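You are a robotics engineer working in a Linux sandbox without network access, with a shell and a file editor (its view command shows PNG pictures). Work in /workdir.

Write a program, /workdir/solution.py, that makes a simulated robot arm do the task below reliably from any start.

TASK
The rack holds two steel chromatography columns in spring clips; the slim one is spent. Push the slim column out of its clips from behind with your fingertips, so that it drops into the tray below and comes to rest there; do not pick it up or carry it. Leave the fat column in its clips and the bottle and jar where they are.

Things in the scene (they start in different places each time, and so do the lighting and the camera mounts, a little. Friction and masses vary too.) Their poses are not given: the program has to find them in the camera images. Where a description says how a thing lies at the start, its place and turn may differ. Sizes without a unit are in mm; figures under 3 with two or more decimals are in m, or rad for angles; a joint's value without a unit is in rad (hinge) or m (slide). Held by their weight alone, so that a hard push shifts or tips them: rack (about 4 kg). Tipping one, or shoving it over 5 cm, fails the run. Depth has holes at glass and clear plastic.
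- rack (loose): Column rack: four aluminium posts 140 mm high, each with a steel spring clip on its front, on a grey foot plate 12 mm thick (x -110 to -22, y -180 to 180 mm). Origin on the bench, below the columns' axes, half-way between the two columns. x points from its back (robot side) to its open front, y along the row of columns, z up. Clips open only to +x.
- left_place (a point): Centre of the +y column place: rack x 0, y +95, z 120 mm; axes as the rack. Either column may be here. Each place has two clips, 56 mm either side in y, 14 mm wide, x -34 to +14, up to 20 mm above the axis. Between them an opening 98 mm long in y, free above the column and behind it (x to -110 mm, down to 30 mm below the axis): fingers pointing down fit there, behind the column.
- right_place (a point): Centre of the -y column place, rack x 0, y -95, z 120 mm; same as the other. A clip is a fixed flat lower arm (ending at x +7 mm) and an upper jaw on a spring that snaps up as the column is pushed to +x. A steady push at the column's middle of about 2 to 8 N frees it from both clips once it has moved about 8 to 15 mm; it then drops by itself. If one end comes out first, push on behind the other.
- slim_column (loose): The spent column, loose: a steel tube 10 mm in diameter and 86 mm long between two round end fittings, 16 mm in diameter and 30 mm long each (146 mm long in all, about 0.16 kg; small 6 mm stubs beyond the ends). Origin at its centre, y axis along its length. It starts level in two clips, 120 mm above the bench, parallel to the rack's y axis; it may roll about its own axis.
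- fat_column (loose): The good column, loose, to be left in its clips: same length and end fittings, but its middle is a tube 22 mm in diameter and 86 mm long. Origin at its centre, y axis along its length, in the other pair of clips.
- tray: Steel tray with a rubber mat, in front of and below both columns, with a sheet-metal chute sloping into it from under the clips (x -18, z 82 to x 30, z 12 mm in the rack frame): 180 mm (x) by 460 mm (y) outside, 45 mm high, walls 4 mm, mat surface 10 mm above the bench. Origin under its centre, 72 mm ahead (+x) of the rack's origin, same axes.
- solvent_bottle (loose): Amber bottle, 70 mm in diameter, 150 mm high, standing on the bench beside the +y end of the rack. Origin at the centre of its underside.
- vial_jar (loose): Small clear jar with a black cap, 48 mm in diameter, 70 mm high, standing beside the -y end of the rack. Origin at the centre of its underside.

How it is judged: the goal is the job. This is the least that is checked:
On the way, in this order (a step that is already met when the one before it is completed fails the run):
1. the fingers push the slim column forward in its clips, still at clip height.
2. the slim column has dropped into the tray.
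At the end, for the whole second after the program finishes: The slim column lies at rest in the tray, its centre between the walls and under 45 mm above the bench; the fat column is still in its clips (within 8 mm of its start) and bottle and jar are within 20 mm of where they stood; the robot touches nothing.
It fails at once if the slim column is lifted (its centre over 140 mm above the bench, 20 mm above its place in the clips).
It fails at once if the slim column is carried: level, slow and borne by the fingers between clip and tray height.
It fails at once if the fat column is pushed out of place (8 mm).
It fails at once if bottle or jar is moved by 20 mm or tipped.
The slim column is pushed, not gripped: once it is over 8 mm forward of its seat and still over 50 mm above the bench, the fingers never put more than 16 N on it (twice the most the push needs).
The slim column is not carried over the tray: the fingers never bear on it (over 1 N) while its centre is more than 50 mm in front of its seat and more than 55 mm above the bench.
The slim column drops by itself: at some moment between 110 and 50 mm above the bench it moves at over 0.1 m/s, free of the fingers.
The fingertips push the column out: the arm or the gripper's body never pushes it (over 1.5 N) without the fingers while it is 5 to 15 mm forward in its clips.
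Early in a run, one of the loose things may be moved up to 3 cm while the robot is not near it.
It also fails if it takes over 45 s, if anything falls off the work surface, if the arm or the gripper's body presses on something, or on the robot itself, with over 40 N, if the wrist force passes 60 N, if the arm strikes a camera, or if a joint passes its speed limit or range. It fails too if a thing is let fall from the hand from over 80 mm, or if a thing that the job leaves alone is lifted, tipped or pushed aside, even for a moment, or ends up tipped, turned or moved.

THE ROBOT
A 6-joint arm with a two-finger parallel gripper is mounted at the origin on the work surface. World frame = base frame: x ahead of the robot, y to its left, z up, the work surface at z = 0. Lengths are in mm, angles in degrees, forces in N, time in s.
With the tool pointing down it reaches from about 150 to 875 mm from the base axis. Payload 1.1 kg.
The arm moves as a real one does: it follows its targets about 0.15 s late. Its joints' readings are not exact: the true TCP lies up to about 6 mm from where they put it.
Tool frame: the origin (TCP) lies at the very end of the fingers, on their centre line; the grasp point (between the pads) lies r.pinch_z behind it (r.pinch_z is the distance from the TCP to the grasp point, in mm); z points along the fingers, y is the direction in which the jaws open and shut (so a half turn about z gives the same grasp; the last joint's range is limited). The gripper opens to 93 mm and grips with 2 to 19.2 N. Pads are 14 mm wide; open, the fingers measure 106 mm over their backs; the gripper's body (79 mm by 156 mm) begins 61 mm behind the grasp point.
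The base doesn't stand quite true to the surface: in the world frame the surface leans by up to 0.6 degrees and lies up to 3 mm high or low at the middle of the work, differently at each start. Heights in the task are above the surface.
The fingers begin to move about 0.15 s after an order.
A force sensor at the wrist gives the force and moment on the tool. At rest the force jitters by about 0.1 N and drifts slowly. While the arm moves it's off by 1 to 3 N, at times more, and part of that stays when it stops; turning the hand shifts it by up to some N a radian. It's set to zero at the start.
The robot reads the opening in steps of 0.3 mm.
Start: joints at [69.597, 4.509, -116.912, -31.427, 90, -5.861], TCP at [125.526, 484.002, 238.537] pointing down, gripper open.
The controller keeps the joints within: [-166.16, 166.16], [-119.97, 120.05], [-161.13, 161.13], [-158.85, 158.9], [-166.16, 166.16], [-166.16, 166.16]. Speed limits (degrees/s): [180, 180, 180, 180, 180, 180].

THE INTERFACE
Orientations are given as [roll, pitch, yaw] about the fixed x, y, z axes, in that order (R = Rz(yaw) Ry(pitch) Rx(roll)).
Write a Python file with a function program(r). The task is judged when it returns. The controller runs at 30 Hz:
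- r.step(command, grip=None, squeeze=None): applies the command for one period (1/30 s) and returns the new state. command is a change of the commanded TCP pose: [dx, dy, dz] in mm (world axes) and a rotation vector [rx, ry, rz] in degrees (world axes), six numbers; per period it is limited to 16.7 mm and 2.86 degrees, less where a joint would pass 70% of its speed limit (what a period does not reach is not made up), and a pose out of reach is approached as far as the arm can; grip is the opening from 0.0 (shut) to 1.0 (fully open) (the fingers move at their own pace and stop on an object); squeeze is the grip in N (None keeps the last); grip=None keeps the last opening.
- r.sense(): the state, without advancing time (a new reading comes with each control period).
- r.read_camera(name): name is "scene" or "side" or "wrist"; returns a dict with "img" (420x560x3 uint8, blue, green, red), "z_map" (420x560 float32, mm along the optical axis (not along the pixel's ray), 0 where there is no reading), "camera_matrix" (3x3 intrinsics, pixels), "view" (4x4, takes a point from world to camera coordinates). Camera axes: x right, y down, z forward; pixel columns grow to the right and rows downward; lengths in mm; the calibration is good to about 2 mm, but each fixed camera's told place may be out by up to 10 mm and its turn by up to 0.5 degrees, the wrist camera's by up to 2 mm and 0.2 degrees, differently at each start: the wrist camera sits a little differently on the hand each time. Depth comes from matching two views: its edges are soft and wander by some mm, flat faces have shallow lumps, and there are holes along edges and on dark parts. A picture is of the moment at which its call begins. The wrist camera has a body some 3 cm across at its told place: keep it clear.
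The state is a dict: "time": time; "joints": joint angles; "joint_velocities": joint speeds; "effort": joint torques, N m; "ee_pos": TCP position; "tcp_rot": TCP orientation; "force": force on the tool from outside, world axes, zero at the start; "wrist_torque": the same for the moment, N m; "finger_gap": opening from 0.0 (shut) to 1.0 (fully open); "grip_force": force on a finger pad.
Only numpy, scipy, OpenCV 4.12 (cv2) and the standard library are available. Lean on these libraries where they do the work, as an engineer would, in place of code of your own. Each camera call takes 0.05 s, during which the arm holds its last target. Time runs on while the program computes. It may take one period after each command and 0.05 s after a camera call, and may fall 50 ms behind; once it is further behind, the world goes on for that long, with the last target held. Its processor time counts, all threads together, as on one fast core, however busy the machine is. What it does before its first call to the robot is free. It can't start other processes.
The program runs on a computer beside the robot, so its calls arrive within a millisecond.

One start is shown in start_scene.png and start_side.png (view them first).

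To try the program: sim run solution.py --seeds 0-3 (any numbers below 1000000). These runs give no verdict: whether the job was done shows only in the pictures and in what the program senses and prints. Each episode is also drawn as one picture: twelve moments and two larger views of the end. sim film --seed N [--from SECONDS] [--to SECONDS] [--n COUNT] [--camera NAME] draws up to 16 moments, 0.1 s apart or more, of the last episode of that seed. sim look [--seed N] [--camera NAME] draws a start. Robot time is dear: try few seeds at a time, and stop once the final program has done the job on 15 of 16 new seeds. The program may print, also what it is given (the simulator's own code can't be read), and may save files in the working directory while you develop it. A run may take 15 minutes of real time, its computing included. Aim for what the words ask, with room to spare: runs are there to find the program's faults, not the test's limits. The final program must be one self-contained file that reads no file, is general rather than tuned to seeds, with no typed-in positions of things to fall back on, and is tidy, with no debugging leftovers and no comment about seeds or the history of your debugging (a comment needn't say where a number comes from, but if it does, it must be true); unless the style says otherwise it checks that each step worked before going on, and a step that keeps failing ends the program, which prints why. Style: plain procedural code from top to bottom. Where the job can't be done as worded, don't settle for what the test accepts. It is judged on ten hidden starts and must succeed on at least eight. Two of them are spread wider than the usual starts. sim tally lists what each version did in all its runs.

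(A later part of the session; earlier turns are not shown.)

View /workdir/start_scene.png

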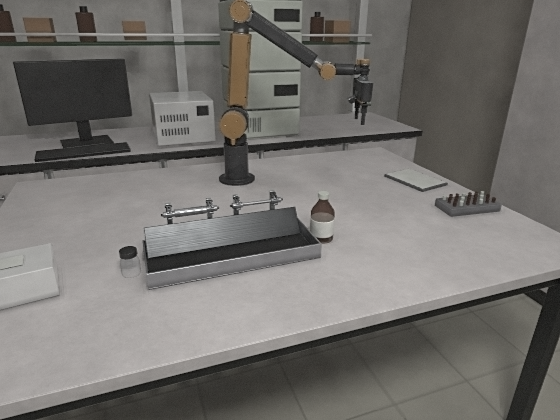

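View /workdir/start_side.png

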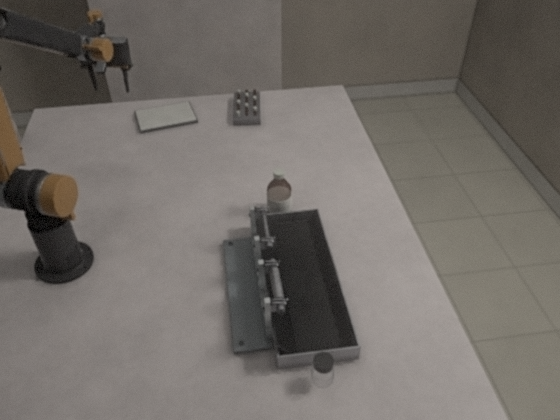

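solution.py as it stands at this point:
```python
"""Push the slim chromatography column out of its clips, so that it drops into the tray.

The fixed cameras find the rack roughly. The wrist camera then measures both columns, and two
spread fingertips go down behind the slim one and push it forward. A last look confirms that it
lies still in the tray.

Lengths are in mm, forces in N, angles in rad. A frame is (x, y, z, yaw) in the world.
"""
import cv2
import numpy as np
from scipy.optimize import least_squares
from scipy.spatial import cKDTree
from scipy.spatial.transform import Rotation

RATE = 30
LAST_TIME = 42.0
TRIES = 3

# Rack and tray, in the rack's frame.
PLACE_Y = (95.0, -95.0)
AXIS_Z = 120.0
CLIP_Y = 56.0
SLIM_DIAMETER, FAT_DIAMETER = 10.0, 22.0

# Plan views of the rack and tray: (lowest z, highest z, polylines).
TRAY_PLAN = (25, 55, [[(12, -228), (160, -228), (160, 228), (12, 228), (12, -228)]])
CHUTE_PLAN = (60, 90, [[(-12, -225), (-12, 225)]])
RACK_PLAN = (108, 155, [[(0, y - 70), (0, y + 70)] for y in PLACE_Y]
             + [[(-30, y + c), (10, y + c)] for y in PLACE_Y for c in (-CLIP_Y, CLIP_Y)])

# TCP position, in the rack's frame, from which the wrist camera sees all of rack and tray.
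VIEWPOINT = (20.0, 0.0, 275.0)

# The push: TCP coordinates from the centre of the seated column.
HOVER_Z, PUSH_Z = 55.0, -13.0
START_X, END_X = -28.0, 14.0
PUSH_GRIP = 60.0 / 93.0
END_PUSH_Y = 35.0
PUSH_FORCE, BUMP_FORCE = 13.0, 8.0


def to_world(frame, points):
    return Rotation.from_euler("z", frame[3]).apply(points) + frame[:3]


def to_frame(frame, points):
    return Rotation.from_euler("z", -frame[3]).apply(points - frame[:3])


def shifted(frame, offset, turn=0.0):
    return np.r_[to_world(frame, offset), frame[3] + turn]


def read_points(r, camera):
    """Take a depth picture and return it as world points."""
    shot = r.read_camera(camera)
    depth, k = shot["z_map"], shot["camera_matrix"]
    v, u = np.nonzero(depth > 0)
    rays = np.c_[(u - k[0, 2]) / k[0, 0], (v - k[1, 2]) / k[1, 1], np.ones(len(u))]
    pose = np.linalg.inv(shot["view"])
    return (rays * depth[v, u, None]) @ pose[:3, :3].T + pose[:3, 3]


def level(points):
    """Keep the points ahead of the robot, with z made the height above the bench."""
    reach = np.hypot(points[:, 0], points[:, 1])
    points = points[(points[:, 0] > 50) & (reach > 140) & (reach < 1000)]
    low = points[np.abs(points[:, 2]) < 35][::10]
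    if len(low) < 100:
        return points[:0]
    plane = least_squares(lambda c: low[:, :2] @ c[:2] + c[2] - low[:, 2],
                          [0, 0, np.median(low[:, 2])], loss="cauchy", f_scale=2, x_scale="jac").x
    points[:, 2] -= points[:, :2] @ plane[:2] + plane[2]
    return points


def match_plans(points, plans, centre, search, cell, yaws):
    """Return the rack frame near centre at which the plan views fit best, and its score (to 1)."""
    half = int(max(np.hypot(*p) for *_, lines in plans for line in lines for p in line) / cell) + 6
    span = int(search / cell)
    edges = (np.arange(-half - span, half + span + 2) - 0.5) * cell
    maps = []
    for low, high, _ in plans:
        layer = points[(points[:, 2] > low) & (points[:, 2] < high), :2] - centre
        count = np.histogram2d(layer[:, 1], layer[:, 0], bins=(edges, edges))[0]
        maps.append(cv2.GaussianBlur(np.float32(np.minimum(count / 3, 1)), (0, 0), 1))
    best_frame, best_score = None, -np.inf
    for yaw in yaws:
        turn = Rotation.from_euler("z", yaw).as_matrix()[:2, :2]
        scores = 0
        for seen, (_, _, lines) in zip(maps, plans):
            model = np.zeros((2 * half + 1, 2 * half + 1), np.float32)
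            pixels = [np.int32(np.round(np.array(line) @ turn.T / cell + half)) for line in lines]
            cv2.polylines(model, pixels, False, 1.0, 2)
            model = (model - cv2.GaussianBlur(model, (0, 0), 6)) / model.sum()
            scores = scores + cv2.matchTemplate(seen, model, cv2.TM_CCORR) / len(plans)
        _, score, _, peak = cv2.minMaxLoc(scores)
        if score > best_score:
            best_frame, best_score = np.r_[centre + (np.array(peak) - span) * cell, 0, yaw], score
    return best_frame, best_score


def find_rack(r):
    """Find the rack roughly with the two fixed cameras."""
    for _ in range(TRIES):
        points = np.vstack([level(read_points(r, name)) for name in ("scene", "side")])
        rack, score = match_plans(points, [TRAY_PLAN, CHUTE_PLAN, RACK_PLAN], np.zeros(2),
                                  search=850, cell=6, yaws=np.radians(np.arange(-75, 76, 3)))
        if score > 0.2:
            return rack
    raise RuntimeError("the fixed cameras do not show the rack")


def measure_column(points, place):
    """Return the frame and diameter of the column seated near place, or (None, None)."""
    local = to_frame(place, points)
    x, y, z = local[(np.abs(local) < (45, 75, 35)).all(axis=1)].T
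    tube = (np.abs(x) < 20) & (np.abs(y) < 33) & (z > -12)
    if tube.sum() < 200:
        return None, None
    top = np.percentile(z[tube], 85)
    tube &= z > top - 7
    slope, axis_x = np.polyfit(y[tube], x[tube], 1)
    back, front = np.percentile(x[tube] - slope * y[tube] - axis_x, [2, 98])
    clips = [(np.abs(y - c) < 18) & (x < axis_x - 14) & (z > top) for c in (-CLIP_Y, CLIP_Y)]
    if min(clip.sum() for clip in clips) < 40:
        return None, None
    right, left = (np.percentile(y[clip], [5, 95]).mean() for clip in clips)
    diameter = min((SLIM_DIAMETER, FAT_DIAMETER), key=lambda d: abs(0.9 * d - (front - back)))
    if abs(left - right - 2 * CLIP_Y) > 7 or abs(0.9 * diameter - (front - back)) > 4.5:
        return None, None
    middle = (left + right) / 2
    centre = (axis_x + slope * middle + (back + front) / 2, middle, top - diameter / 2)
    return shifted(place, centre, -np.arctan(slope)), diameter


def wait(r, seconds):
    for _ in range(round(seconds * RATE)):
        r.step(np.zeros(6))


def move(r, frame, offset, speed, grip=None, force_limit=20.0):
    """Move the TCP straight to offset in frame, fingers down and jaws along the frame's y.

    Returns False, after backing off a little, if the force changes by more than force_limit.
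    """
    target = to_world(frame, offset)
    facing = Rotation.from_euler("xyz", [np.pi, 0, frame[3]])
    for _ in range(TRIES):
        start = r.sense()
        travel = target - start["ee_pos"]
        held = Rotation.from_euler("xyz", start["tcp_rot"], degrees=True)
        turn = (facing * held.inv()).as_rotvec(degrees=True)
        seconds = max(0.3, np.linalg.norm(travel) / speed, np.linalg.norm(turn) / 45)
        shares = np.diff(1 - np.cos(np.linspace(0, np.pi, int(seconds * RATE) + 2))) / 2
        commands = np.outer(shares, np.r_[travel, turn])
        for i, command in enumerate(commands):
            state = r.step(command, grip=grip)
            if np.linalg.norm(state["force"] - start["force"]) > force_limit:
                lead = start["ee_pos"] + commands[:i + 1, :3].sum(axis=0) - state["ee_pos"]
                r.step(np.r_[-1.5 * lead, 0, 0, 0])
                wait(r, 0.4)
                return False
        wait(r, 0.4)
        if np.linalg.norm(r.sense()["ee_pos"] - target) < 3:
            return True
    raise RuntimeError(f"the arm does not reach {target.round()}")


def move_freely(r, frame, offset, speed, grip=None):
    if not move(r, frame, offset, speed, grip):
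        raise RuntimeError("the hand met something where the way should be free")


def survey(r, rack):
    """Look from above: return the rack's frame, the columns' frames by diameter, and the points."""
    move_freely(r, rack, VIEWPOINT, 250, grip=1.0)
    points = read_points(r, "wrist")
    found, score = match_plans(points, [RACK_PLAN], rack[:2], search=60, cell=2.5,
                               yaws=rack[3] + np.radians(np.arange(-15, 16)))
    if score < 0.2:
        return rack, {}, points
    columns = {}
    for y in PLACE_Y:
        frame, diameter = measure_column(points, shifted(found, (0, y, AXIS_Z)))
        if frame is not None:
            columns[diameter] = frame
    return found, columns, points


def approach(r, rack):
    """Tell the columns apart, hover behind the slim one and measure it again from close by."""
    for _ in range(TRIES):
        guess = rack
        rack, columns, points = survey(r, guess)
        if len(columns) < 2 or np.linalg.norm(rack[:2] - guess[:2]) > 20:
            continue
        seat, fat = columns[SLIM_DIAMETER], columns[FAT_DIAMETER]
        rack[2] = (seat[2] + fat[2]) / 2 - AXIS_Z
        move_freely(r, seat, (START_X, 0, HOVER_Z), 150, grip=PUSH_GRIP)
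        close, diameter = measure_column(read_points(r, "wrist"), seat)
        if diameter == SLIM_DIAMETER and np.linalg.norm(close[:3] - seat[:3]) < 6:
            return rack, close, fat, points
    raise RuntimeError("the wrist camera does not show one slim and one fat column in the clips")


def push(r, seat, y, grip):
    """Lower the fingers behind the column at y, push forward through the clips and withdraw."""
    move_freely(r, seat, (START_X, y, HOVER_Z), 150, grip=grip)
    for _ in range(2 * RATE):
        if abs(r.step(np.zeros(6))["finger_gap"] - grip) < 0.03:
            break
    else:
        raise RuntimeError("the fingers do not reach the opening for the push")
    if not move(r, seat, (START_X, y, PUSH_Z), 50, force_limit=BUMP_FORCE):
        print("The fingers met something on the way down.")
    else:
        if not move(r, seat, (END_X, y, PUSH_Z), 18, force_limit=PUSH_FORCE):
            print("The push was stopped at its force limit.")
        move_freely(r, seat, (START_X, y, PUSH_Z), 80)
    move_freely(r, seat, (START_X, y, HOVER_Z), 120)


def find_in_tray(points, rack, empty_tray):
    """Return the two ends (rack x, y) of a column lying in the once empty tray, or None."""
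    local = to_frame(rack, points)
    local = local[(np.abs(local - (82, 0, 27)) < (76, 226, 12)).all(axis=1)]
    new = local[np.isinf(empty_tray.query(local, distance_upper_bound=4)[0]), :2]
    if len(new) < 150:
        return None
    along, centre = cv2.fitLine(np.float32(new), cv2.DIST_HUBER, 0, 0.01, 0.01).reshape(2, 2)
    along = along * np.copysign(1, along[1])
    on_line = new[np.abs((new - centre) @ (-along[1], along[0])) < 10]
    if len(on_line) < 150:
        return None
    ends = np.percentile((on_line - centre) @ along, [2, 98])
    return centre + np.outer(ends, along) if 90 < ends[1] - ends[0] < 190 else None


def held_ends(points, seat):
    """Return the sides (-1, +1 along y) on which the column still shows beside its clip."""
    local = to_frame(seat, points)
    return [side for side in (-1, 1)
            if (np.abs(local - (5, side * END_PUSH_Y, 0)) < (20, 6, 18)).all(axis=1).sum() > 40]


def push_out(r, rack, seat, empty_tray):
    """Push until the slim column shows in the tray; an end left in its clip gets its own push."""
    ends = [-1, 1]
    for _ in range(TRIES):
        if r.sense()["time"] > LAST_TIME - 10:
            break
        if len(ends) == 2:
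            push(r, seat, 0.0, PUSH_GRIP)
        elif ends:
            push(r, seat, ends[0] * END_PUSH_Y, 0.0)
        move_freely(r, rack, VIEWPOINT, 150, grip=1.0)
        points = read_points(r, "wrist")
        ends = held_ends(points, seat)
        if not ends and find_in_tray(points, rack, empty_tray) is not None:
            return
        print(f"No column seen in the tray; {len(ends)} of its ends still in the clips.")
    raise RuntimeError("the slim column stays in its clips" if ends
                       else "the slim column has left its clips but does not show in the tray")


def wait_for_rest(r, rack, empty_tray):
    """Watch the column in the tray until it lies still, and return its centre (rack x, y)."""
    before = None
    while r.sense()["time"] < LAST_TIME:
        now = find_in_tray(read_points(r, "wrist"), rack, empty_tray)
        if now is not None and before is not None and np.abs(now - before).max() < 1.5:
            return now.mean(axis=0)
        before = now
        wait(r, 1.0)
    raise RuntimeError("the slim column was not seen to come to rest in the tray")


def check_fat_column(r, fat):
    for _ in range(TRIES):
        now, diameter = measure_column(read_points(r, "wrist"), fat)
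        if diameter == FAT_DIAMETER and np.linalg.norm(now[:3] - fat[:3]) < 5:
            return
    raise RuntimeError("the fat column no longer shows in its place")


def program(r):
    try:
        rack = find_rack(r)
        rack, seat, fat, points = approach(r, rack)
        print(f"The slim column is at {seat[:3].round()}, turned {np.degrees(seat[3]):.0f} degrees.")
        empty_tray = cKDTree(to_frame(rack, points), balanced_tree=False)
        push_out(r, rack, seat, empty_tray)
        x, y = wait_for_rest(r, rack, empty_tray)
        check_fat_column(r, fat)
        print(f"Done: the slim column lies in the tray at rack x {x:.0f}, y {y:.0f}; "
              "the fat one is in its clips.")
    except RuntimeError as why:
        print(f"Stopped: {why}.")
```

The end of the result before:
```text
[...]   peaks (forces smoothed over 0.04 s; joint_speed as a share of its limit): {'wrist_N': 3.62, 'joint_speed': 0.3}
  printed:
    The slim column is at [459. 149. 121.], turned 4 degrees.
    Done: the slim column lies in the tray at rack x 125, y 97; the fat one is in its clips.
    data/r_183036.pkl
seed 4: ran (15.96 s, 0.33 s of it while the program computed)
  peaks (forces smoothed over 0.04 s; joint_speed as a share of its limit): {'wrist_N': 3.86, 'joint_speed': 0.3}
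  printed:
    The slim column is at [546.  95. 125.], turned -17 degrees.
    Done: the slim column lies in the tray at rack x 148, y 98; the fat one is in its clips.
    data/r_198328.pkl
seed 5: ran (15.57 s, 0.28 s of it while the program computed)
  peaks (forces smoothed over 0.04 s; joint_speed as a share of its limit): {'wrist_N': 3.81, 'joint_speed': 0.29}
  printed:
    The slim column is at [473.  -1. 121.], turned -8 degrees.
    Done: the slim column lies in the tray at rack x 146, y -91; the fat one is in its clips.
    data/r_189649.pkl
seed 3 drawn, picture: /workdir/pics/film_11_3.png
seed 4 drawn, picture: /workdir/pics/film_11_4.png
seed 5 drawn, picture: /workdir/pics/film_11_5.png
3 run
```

```bash
cd /workdir; cat > t3.py <<'E'
from solution import *; import pickle,sys
np.set_printoptions(precision=1, suppress=True)
class R:
    def read_camera(s,n): return n
for f in sys.argv[2:]:
    log,shots=pickle.load(open(f,"rb")); t=np.array([s["time"] for s in log])
    s=log[np.searchsorted(t,shots[3][1])]; g=shifted(np.r_[s["ee_pos"],np.radians(s["tcp_rot"][2])],(-START_X,0,-HOVER_Z))
    seat,_=measure_column(read_points(R(),shots[3][2]),g)
    if seat is None: print(f,"resurveyed"); continue
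    P=to_frame(seat,np.array([s["ee_pos"] for s in log])); F=to_frame(np.r_[0,0,0,seat[3]],np.array([s["force"] for s in log])-s["force"])
    I=np.nonzero(P[:,2]<0)[0]; k=I[F[I,0].argmin()]
    print(f,"peak",round(t[k],2),P[k],F[k],"first contact x",P[I[np.argmax(F[I,0]<F[I[0],0]-1.5)],0].round(1),len(shots))
    if sys.argv[1]=="v":
        for i in I[::3]: print(round(t[i],2),P[i],F[i])
E
python3 t3.py v data/r_189649.pkl; python3 t3.py q data/r_*
```

View /workdir/pics/film_11_5.png

```text
data/r_189649.pkl peak 8.21 [-10.7   0.5 -13.4] [-3.8 -0.6  1.8] first contact x -11.2 8
6.38 [-28.   -0.2  -1.2] [ 0.1  0.  -0.3]
6.48 [-28.   -0.2  -6.3] [ 0.4 -0.2 -0.4]
6.58 [-28.   -0.2  -9.9] [ 0.4 -0.4 -0.1]
6.68 [-28.   -0.2 -11.9] [ 0.6 -0.5 -0. ]
6.78 [-27.9  -0.2 -12.5] [ 0.2 -0.4 -0.1]
6.88 [-27.8  -0.2 -12.5] [ 0.4 -0.3  0.2]
6.98 [-27.8  -0.2 -12.6] [ 0.3 -0.3  0. ]
7.08 [-27.9  -0.2 -12.6] [ 0.1 -0.2 -0.3]
7.18 [-27.9  -0.2 -12.7] [ 0.3 -0.4  0. ]
7.28 [-28.   -0.2 -13. ] [ 0.3 -0.7  0.2]
7.38 [-27.6  -0.1 -13.3] [ 0.4 -0.3 -0. ]
7.48 [-26.3   0.  -13.1] [ 0.3 -0.2 -0.2]
7.58 [-24.7   0.1 -13. ] [ 0.2  0.  -0.5]
7.68 [-22.9   0.1 -12.9] [ 0.1 -0.3 -0.2]
7.78 [-20.9   0.2 -12.9] [ 0.  -0.1  0.1]
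7.88 [-18.6   0.3 -12.9] [ 0.2 -0.4 -0.1]
7.98 [-16.2   0.3 -12.9] [0.5 0.1 0. ]
8.07 [-13.6   0.4 -12.9] [ 0.4 -0.1  0.2]
8.18 [-11.2   0.5 -13.1] [-3.2 -0.5  1.8]
8.28 [ -9.3   0.5 -13.8] [-3.7  0.1  0.2]
8.38 [ -6.    0.6 -13.5] [-1.9 -0.6 -0.5]
8.48 [ -1.8   0.5 -12.5] [0.5 0.2 0.2]
8.57 [  0.8   0.3 -12.6] [ 0.6  0.2 -0.1]
8.68 [  3.1   0.2 -12.8] [ 0.5 -0.  -0.1]
8.78 [  5.3   0.2 -13. ] [ 0.5 -0.  -0. ]
8.88 [  7.4   0.2 -13. ] [ 0.3 -0.   0.2]
8.98 [  9.2   0.2 -13.1] [ 0.2 -0.2 -0.1]
9.07 [ 10.8   0.2 -13.1] [ 0.2 -0.1 -0. ]
9.18 [ 12.1   0.2 -13.2] [ 0.4  0.2 -0. ]
9.28 [ 13.    0.2 -13.2] [ 0.4 -0.2  0.2]
9.38 [ 13.6   0.2 -13.2] [ 0.5 -0.   0.1]
9.48 [ 13.8   0.2 -13.2] [ 0.  -0.3  0.1]
9.57 [ 13.8   0.2 -13.2] [ 0.2 -0.   0.1]
9.68 [ 13.9   0.2 -13.2] [0.1 0.1 0.1]
9.78 [ 13.9   0.2 -13.2] [-0.1 -0.2  0.1]
9.88 [ 13.8   0.2 -13.2] [ 0.6 -0.1  0.3]
9.98 [  9.4   0.1 -14. ] [ 0.7  0.1 -0. ]
10.07 [  0.3  -0.2 -14. ] [ 0.3 -0.6 -0.1]
10.18 [-10.8  -0.5 -13.5] [-0.1 -0.3  0.6]
10.28 [-20.5  -0.7 -13.1] [-0.1 -0.5 -0.8]
10.38 [-25.7  -0.5 -12.8] [-0.1 -0.4 -0.1]
10.48 [-27.2  -0.3 -12.8] [ 0.1  0.2 -0. ]
10.58 [-27.7  -0.2 -13. ] [ 0.2 -0.  -0.4]
10.68 [-27.8  -0.1 -13.1] [ 0.2 -0.2 -0.2]
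10.78 [-27.8  -0.1 -12.8] [ 0.4 -0.2 -0.2]
10.88 [-29.3  -0.1 -10.5] [ 0.1 -0.3 -1. ]
10.98 [-29.4  -0.1  -0.9] [ 0.3  0.3 -0.2]
data/r_183036.pkl peak 8.39 [ -8.8  -0.  -13.6] [-3.6 -0.6  1. ] first contact x -9.4 8
data/r_189649.pkl peak 8.21 [-10.7   0.5 -13.4] [-3.8 -0.6  1.8] first contact x -11.2 8
data/r_198328.pkl peak 8.62 [ -9.6   0.  -13.4] [-3.7 -0.3  1.3] first contact x -10.1 8
```

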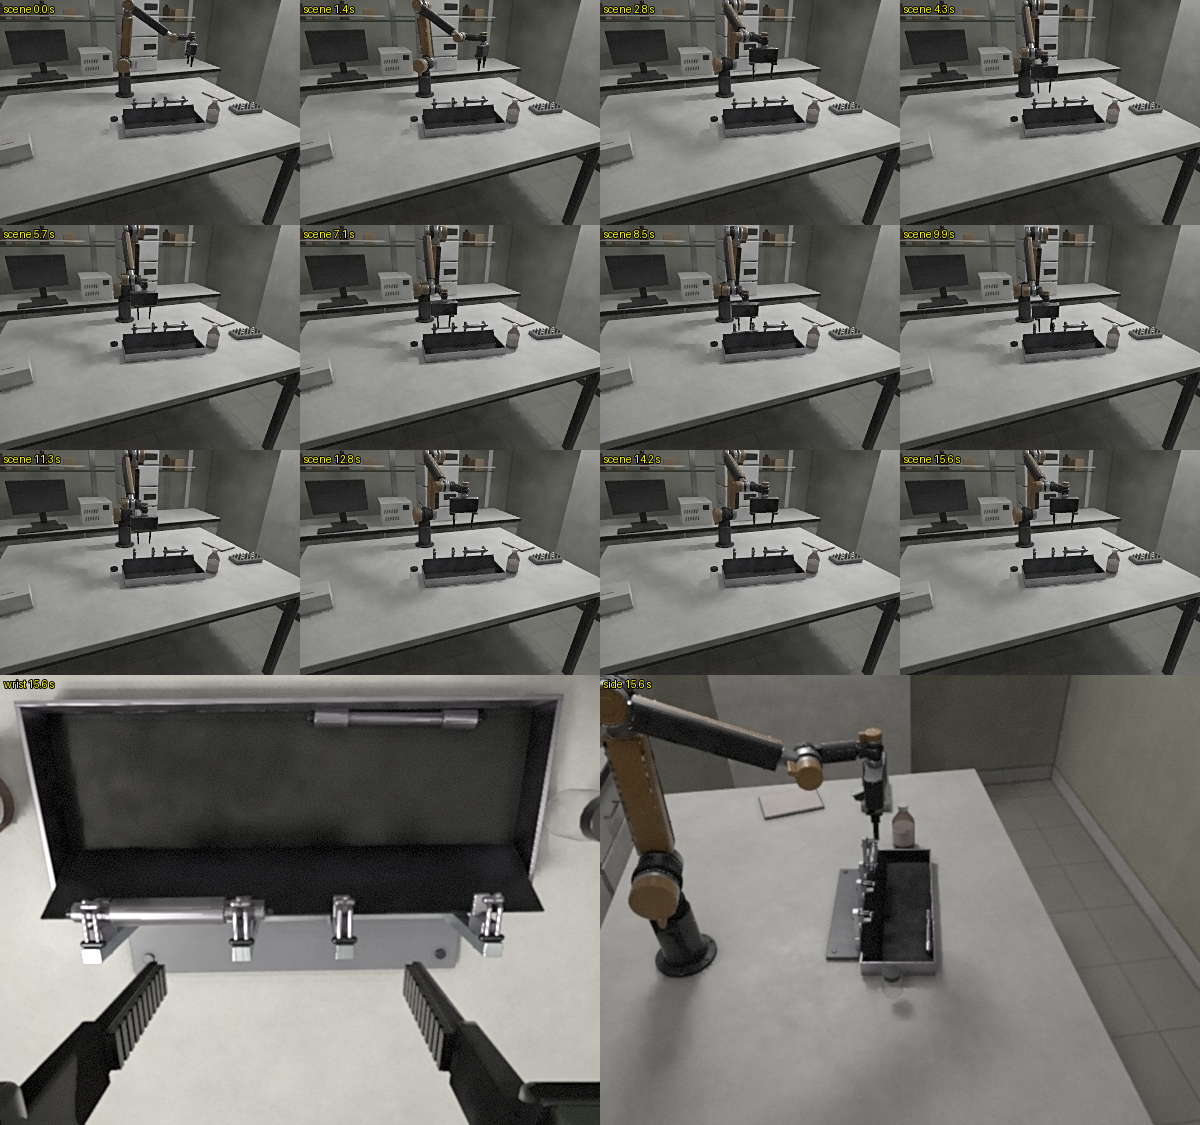

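```bash
cd /workdir; sim film --seed 5 --from 8.1 --to 9.6 --n 16 --camera wrist; 
sed -e 's/^    return centre + np.outer/    print("tray pts",len(new),len(on_line),ends.round())\n&/' -e 's/^    if abs(left - right - 2/    print("tube",tube.sum(),"width %.1f clips %.1f"%(front-back,left-right),[int(c.sum()) for c in clips])\n&/' -e 's/^    return best_frame, best_score/    print("score %.2f"%best_score)\n&/' solution.py > verbose.py
cat > t4.py <<'E'
from verbose import *; import pickle,sys
class R:
    def read_camera(s,n): return it.pop(0)[2]
r=R()
for f in sys.argv[1:]:
    log,it=pickle.load(open(f,"rb")); print(f); rack=find_rack(r); p=read_points(r,0)
    fo,sc=match_plans(p,[RACK_PLAN],rack[:2],60,2.5,rack[3]+np.radians(np.arange(-15,16)))
    c={d:a for a,d in [measure_column(p,shifted(fo,(0,y,120))) for y in PLACE_Y]}; fo[2]=(c[10][2]+c[22][2])/2-120
    measure_column(read_points(r,0),c[10]); q=read_points(r,0); print(held_ends(p,c[10]),held_ends(q,c[10])); find_in_tray(q,fo,cKDTree(to_frame(fo,p)))
    print("fat moved",(measure_column(q,c[22])[0]-c[22]).round(2))
E
python3 t4.py data/r_*
```

```text
picture: /workdir/pics/part_0_5.png
data/r_183036.pkl
score 0.42
score 0.50
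tube 745 width 7.7 clips 111.9 [458, 581]
tube 1786 width 17.5 clips 111.5 [506, 392]
tube 1995 width 8.4 clips 110.7 [1290, 1336]
[-1, 1] []
tray pts 2108 2108 [-74.  73.]
tube 1744 width 16.9 clips 111.8 [497, 436]
fat moved [0.34 0.05 0.06 0.01]
data/r_189649.pkl
score 0.43
score 0.49
tube 1799 width 16.8 clips 111.5 [414, 535]
tube 711 width 7.8 clips 111.5 [573, 477]
tube 1983 width 8.5 clips 110.6 [1293, 1326]
[-1, 1] []
tray pts 2033 2022 [-73.  74.]
tube 1765 width 16.8 clips 112.0 [435, 488]
fat moved [ 0.17  0.37  0.12 -0.  ]
data/r_198328.pkl
score 0.48
score 0.49
tube 765 width 7.8 clips 111.9 [502, 648]
tube 1894 width 17.2 clips 111.1 [496, 462]
tube 1931 width 8.4 clips 110.1 [1255, 1333]
[-1, 1] []
tray pts 2012 2012 [-73.  74.]
tube 1781 width 17.2 clips 111.6 [502, 414]
fat moved [ 0.17  0.46  0.17 -0.01]
```

View /workdir/pics/part_0_5.png

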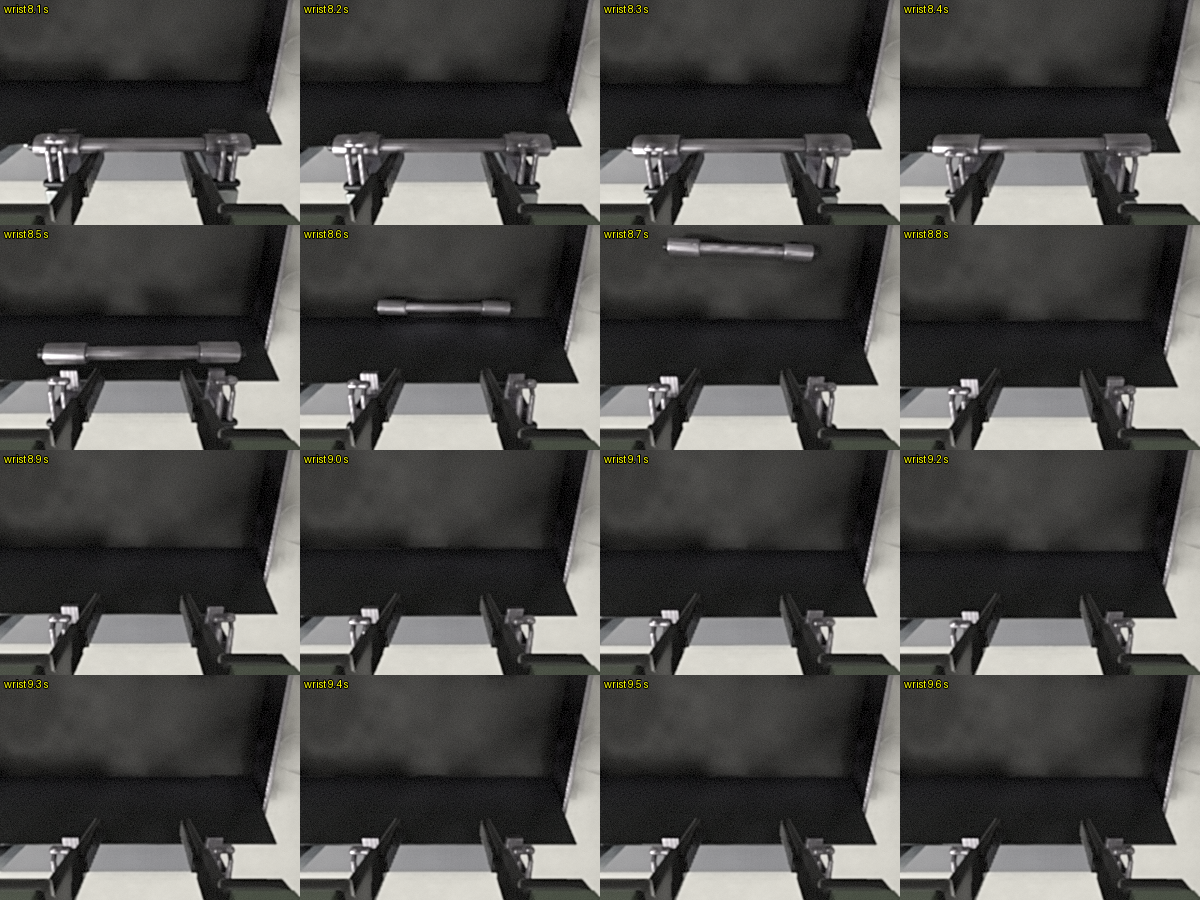

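```bash
cd /workdir; python3 - <<'E'
s=open("solution.py").read()
s=s.replace("""    diameter = min((SLIM_DIAMETER, FAT_DIAMETER), key=lambda d: abs(0.9 * d - (front - back)))
    if abs(left - right - 2 * CLIP_Y) > 7 or abs(0.9 * diameter - (front - back)) > 4.5:
""","""    width = (front - back) / 0.8  # Soft depth edges hide about a fifth of a tube's width.
    diameter = min((SLIM_DIAMETER, FAT_DIAMETER), key=lambda d: abs(d - width))
    if abs(left - right - 2 * CLIP_Y) > 7 or abs(diameter - width) > 5:
""")
s=s.replace("""frame[3]])
    for _ in range(TRIES):
        start""","""frame[3]])
    rest_force = r.sense()["force"]
    for _ in range(TRIES):
        start""").replace('state["force"] - start["force"]','state["force"] - rest_force')
open("solution.py","w").write(s)
t=s.replace("""        if len(ends) == 2:
            push(r, seat, 0.0, PUSH_GRIP)""","""        if _ == 0:
            push(r, shifted(seat,(-14,0,0)), 35.0, 0.0)
        elif len(ends) == 2:
            push(r, seat, 0.0, PUSH_GRIP)""")
open("badpush.py","w").write(t)
E
grep -n rest_force solution.py; sim run badpush.py --seeds 6-7
```

```text
150:    rest_force = r.sense()["force"]
161:            if np.linalg.norm(state["force"] - rest_force) > force_limit:
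seed 6: ran (15.7 s, 0.17 s of it while the program computed)
  peaks (forces smoothed over 0.04 s; joint_speed as a share of its limit): {'wrist_N': 2.37, 'joint_speed': 0.28}
  printed:
    The slim column is at [553. -56. 127.], turned -4 degrees.
    Done: the slim column lies in the tray at rack x 140, y -114; the fat one is in its clips.
seed 7: ran (16.02 s, 0.18 s of it while the program computed)
  peaks (forces smoothed over 0.04 s; joint_speed as a share of its limit): {'wrist_N': 2.7, 'joint_speed': 0.33}
  printed:
    The slim column is at [479.  47. 125.], turned -10 degrees.
    Done: the slim column lies in the tray at rack x 135, y 58; the fat one is in its clips.
seed 6 drawn, picture: /workdir/pics/film_13_6.png
seed 7 drawn, picture: /workdir/pics/film_13_7.png
2 run
```

```bash
cd /workdir; sim run solution.py --seeds 100-107
```

```text
seed 100: ran (15.66 s, 0.19 s of it while the program computed)
  peaks (forces smoothed over 0.04 s; joint_speed as a share of its limit): {'wrist_N': 3.63, 'joint_speed': 0.27}
  printed:
    The slim column is at [521.  15. 122.], turned -18 degrees.
    Done: the slim column lies in the tray at rack x 144, y -86; the fat one is in its clips.
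seed 101: ran (15.77 s, 0.17 s of it while the program computed)
  peaks (forces smoothed over 0.04 s; joint_speed as a share of its limit): {'wrist_N': 3.28, 'joint_speed': 0.28}
  printed:
    The slim column is at [537. 157. 121.], turned 4 degrees.
    Done: the slim column lies in the tray at rack x 129, y 91; the fat one is in its clips.
seed 102: ran (15.99 s, 0.19 s of it while the program computed)
  peaks (forces smoothed over 0.04 s; joint_speed as a share of its limit): {'wrist_N': 3.61, 'joint_speed': 0.36}
  printed:
    The slim column is at [444.  17. 119.], turned -8 degrees.
    Done: the slim column lies in the tray at rack x 136, y 94; the fat one is in its clips.
seed 103: ran (16.15 s, 0.18 s of it while the program computed)
  peaks (forces smoothed over 0.04 s; joint_speed as a share of its limit): {'wrist_N': 3.74, 'joint_speed': 0.33}
  printed:
    The slim column is at [ 528. -205.  121.], turned 15 degrees.
    Done: the slim column lies in the tray at rack x 148, y -97; the fat one is in its clips.
seed 104: ran (15.3 s, 0.17 s of it while the program computed)
  peaks (forces smoothed over 0.04 s; joint_speed as a share of its limit): {'wrist_N': 3.65, 'joint_speed': 0.28}
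  printed:
    The slim column is at [464.  55. 122.], turned -14 degrees.
    Done: the slim column lies in the tray at rack x 149, y -95; the fat one is in its clips.
seed 105: ran (15.76 s, 0.16 s of it while the program computed)
  peaks (forces smoothed over 0.04 s; joint_speed as a share of its limit): {'wrist_N': 3.85, 'joint_speed': 0.29}
  printed:
    The slim column is at [543. 140. 126.], turned 1 degrees.
    Done: the slim column lies in the tray at rack x 148, y 89; the fat one is in its clips.
seed 106: ran (16.33 s, 0.17 s of it while the program computed)
  peaks (forces smoothed over 0.04 s; joint_speed as a share of its limit): {'wrist_N': 3.49, 'joint_speed': 0.34}
  printed:
    The slim column is at [ 509. -268.  122.], turned -1 degrees.
    Done: the slim column lies in the tray at rack x 143, y -95; the fat one is in its clips.
seed 107: ran (15.66 s, 0.16 s of it while the program computed)
  peaks (forces smoothed over 0.04 s; joint_speed as a share of its limit): {'wrist_N': 3.74, 'joint_speed': 0.29}
  printed:
    The slim column is at [495. 146. 121.], turned 10 degrees.
    Done: the slim column lies in the tray at rack x 150, y 102; the fat one is in its clips.
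seed 100 drawn, picture: /workdir/pics/film_21_100.png
seed 101 drawn, picture: /workdir/pics/film_21_101.png
seed 102 drawn, picture: /workdir/pics/film_21_102.png
seed 103 drawn, picture: /workdir/pics/film_21_103.png
seed 104 drawn, picture: /workdir/pics/film_21_104.png
seed 105 drawn, picture: /workdir/pics/film_21_105.png
seed 106 drawn, picture: /workdir/pics/film_21_106.png
seed 107 drawn, picture: /workdir/pics/film_21_107.png
8 run
```

```bash
cd /workdir; sim run solution.py --seeds 108-115; sim tally; python3 - <<'E'
import cv2,glob,numpy as np
for k,rg in enumerate((range(100,108),range(108,116))):
    T=[]
    for s in rg:
        im=cv2.imread(glob.glob(f"pics/film_*_{s}.png")[0])
        a=np.vstack([cv2.resize(im[60:190,70:280],(364,225)),cv2.resize(im[510:640,970:1180],(364,225))])
        T.append(np.hstack([a,im[675:,:600]]))
    cv2.imwrite(f"pics/e{k}.png",np.vstack([np.hstack(T[i:i+2]) for i in range(0,8,2)]))
E
```

View /workdir/pics/e0.png

View /workdir/pics/e1.png

```text
seed 108: ran (15.83 s, 0.17 s of it while the program computed)
  peaks (forces smoothed over 0.04 s; joint_speed as a share of its limit): {'wrist_N': 3.33, 'joint_speed': 0.25}
  printed:
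    The slim column is at [636. 212. 127.], turned -5 degrees.
    Done: the slim column lies in the tray at rack x 150, y 91; the fat one is in its clips.
seed 109: ran (15.72 s, 0.16 s of it while the program computed)
  peaks (forces smoothed over 0.04 s; joint_speed as a share of its limit): {'wrist_N': 3.6, 'joint_speed': 0.24}
  printed:
    The slim column is at [614.  55. 127.], turned -6 degrees.
    Done: the slim column lies in the tray at rack x 150, y -86; the fat one is in its clips.
seed 110: ran (15.88 s, 0.18 s of it while the program computed)
  peaks (forces smoothed over 0.04 s; joint_speed as a share of its limit): {'wrist_N': 3.6, 'joint_speed': 0.26}
  printed:
    The slim column is at [618. -24. 125.], turned 1 degrees.
    Done: the slim column lies in the tray at rack x 151, y -64; the fat one is in its clips.
seed 111: ran (15.61 s, 0.17 s of it while the program computed)
  peaks (forces smoothed over 0.04 s; joint_speed as a share of its limit): {'wrist_N': 3.88, 'joint_speed': 0.29}
  printed:
    The slim column is at [518. -45. 125.], turned 7 degrees.
    Done: the slim column lies in the tray at rack x 145, y -97; the fat one is in its clips.
seed 112: ran (16.03 s, 0.17 s of it while the program computed)
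  peaks (forces smoothed over 0.04 s; joint_speed as a share of its limit): {'wrist_N': 3.37, 'joint_speed': 0.29}
  printed:
    The slim column is at [ 546. -107.  121.], turned -19 degrees.
    Done: the slim column lies in the tray at rack x 143, y -89; the fat one is in its clips.
seed 113: ran (16.3 s, 0.17 s of it while the program computed)
  peaks (forces smoothed over 0.04 s; joint_speed as a share of its limit): {'wrist_N': 3.85, 'joint_speed': 0.31}
  printed:
    The slim column is at [566. -30. 125.], turned 5 degrees.
    Done: the slim column lies in the tray at rack x 142, y 96; the fat one is in its clips.
seed 114: ran (16.11 s, 0.17 s of it while the program computed)
  peaks (forces smoothed over 0.04 s; joint_speed as a share of its limit): {'wrist_N': 3.65, 'joint_speed': 0.34}
  printed:
    The slim column is at [ 508. -216.  122.], turned 8 degrees.
    Done: the slim column lies in the tray at rack x 136, y -100; the fat one is in its clips.
seed 115: ran (16.67 s, 0.15 s of it while the program computed)
  peaks (forces smoothed over 0.04 s; joint_speed as a share of its limit): {'wrist_N': 3.86, 'joint_speed': 0.27}
  printed:
    The slim column is at [504. 203. 120.], turned 13 degrees.
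    Done: the slim column lies in the tray at rack x 148, y 94; the fat one is in its clips.
seed 108 drawn, picture: /workdir/pics/film_29_108.png
seed 109 drawn, picture: /workdir/pics/film_29_109.png
seed 110 drawn, picture: /workdir/pics/film_29_110.png
seed 111 drawn, picture: /workdir/pics/film_29_111.png
seed 112 drawn, picture: /workdir/pics/film_29_112.png
seed 113 drawn, picture: /workdir/pics/film_29_113.png
seed 114 drawn, picture: /workdir/pics/film_29_114.png
seed 115 drawn, picture: /workdir/pics/film_29_115.png
8 run
version 1, probe.py: 4 runs, on seeds 0-3; peak wrist force 0 N, highest fall 0 mm, largest shift of a thing to be left alone 0 mm
version 2, probe2.py: 4 runs, on seeds 0-3; peak wrist force 1 N, highest fall 0 mm, largest shift of a thing to be left alone 0 mm
version 3, dev.py: 3 runs, on seeds 3-5; peak wrist force 4 N, highest fall 68 mm, largest shift of a thing to be left alone 0 mm
version 4, badpush.py: 2 runs, on seeds 6-7; peak wrist force 3 N, highest fall 11 mm, largest shift of a thing to be left alone 0 mm
version 5, solution.py as it stands: 16 runs, on seeds 100-115; peak wrist force 4 N, highest fall 74 mm, largest shift of a thing to be left alone 0 mm
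```

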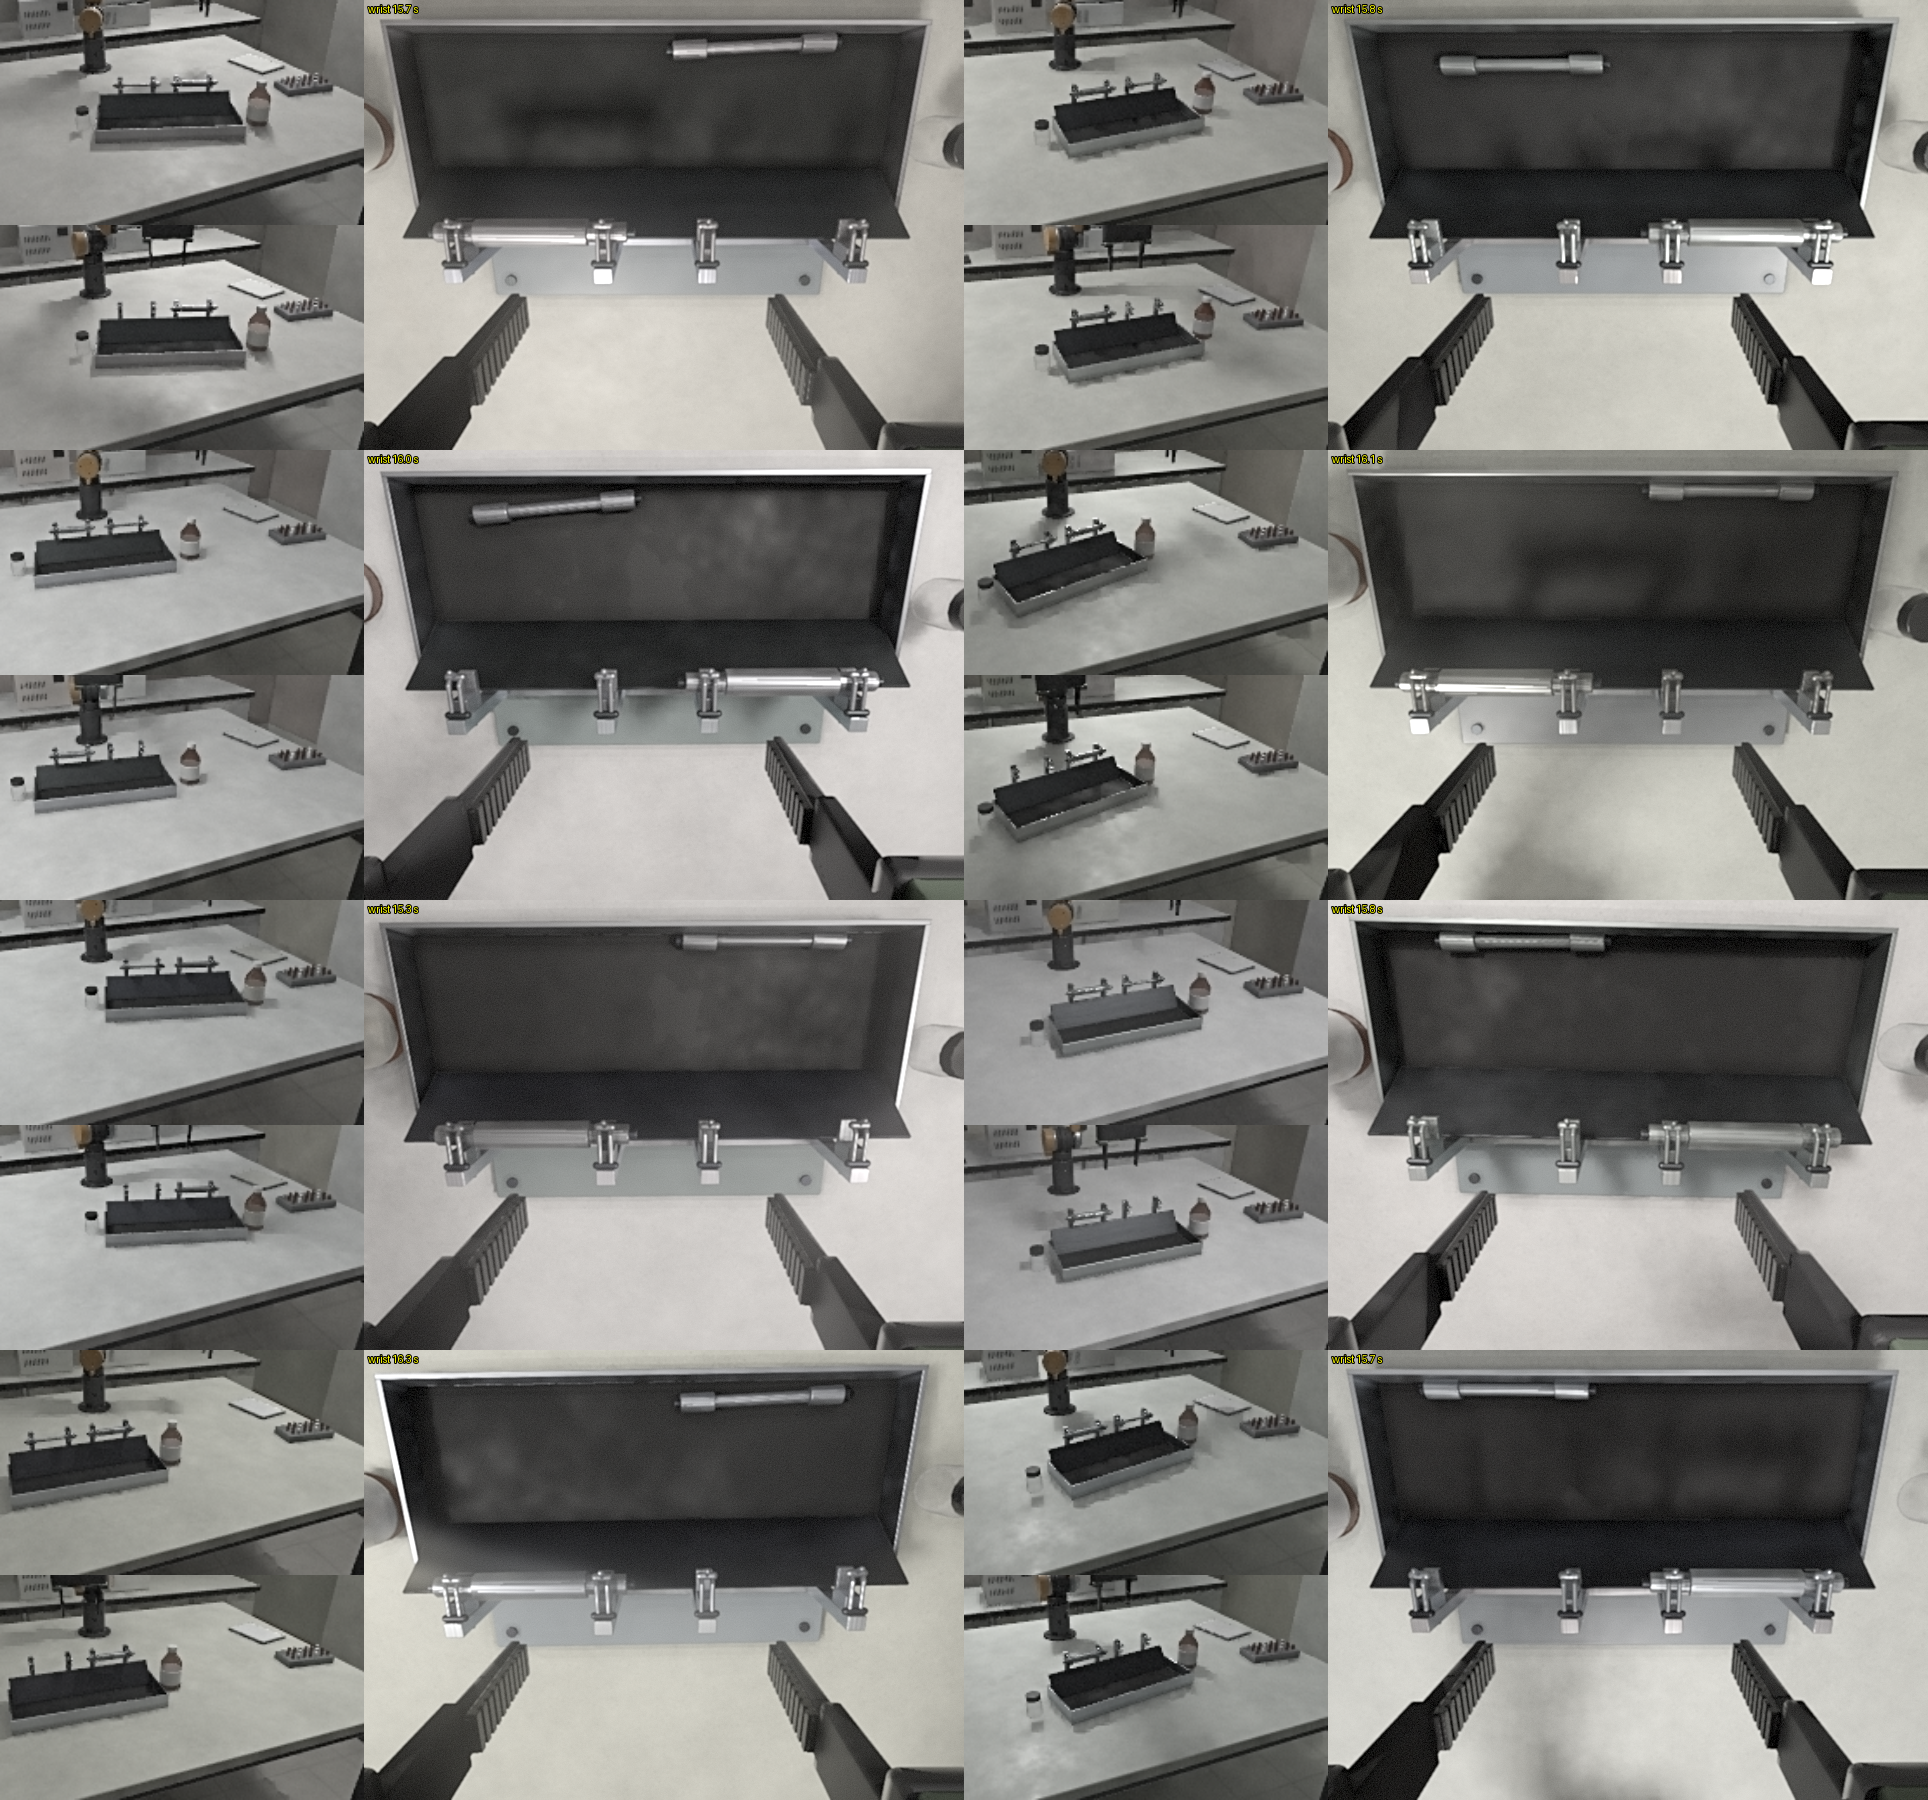

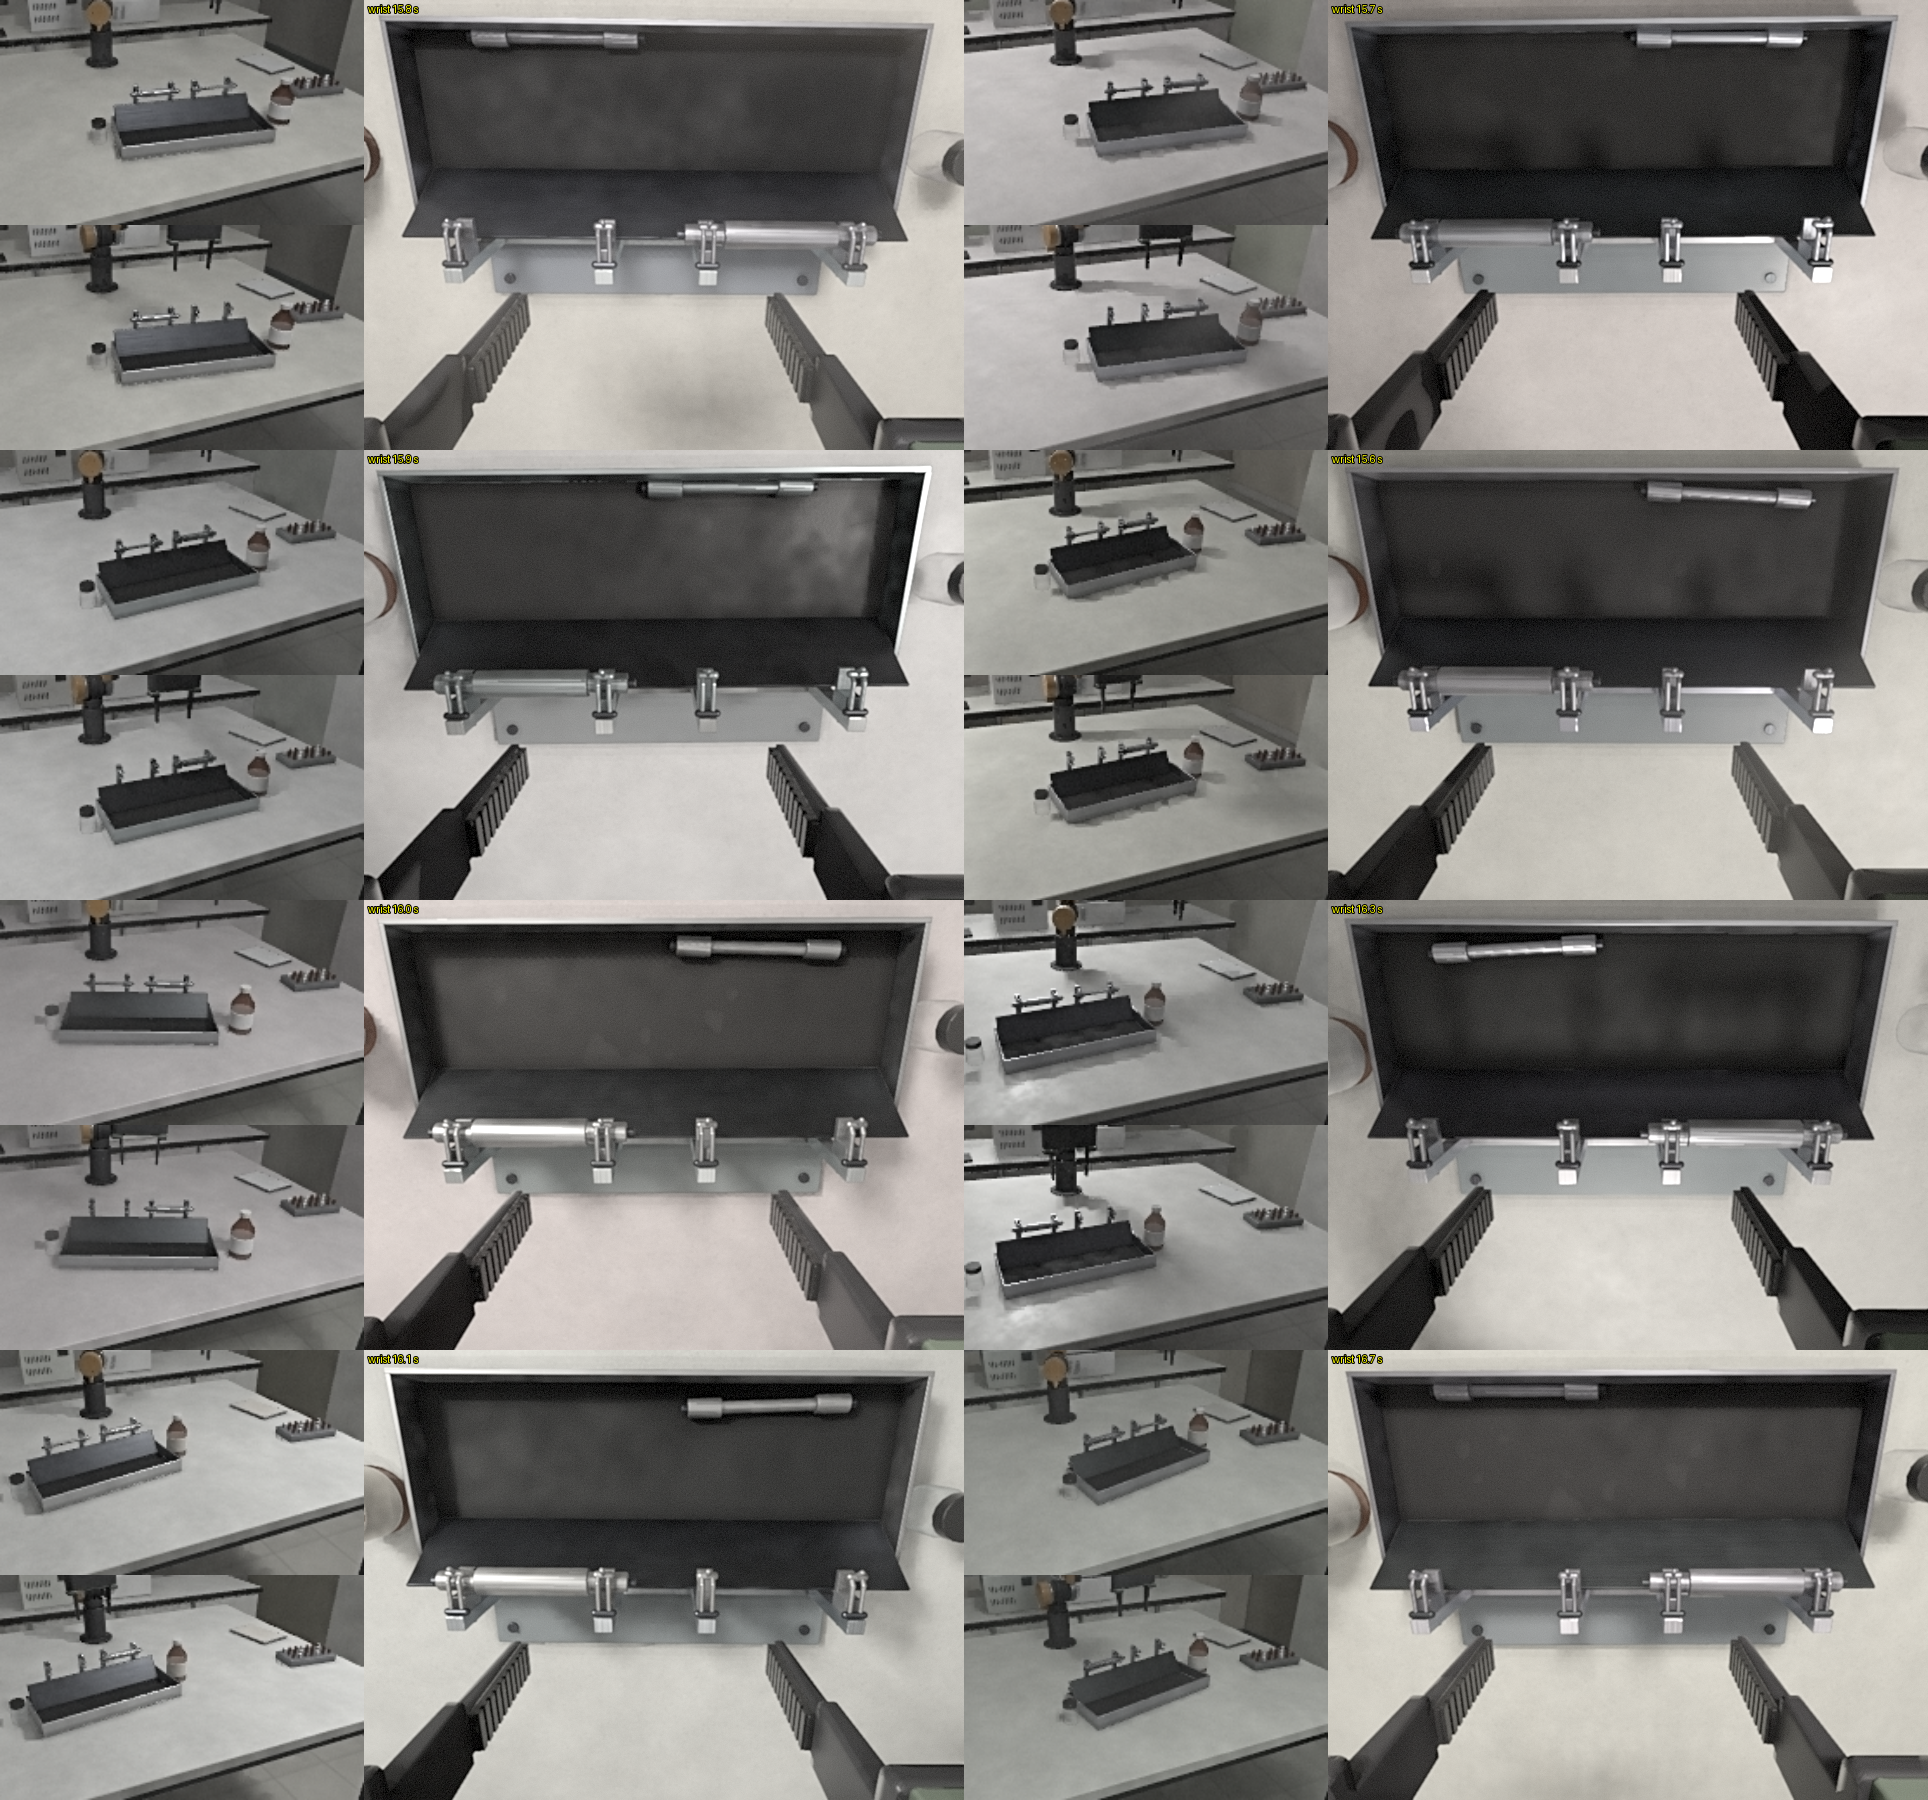

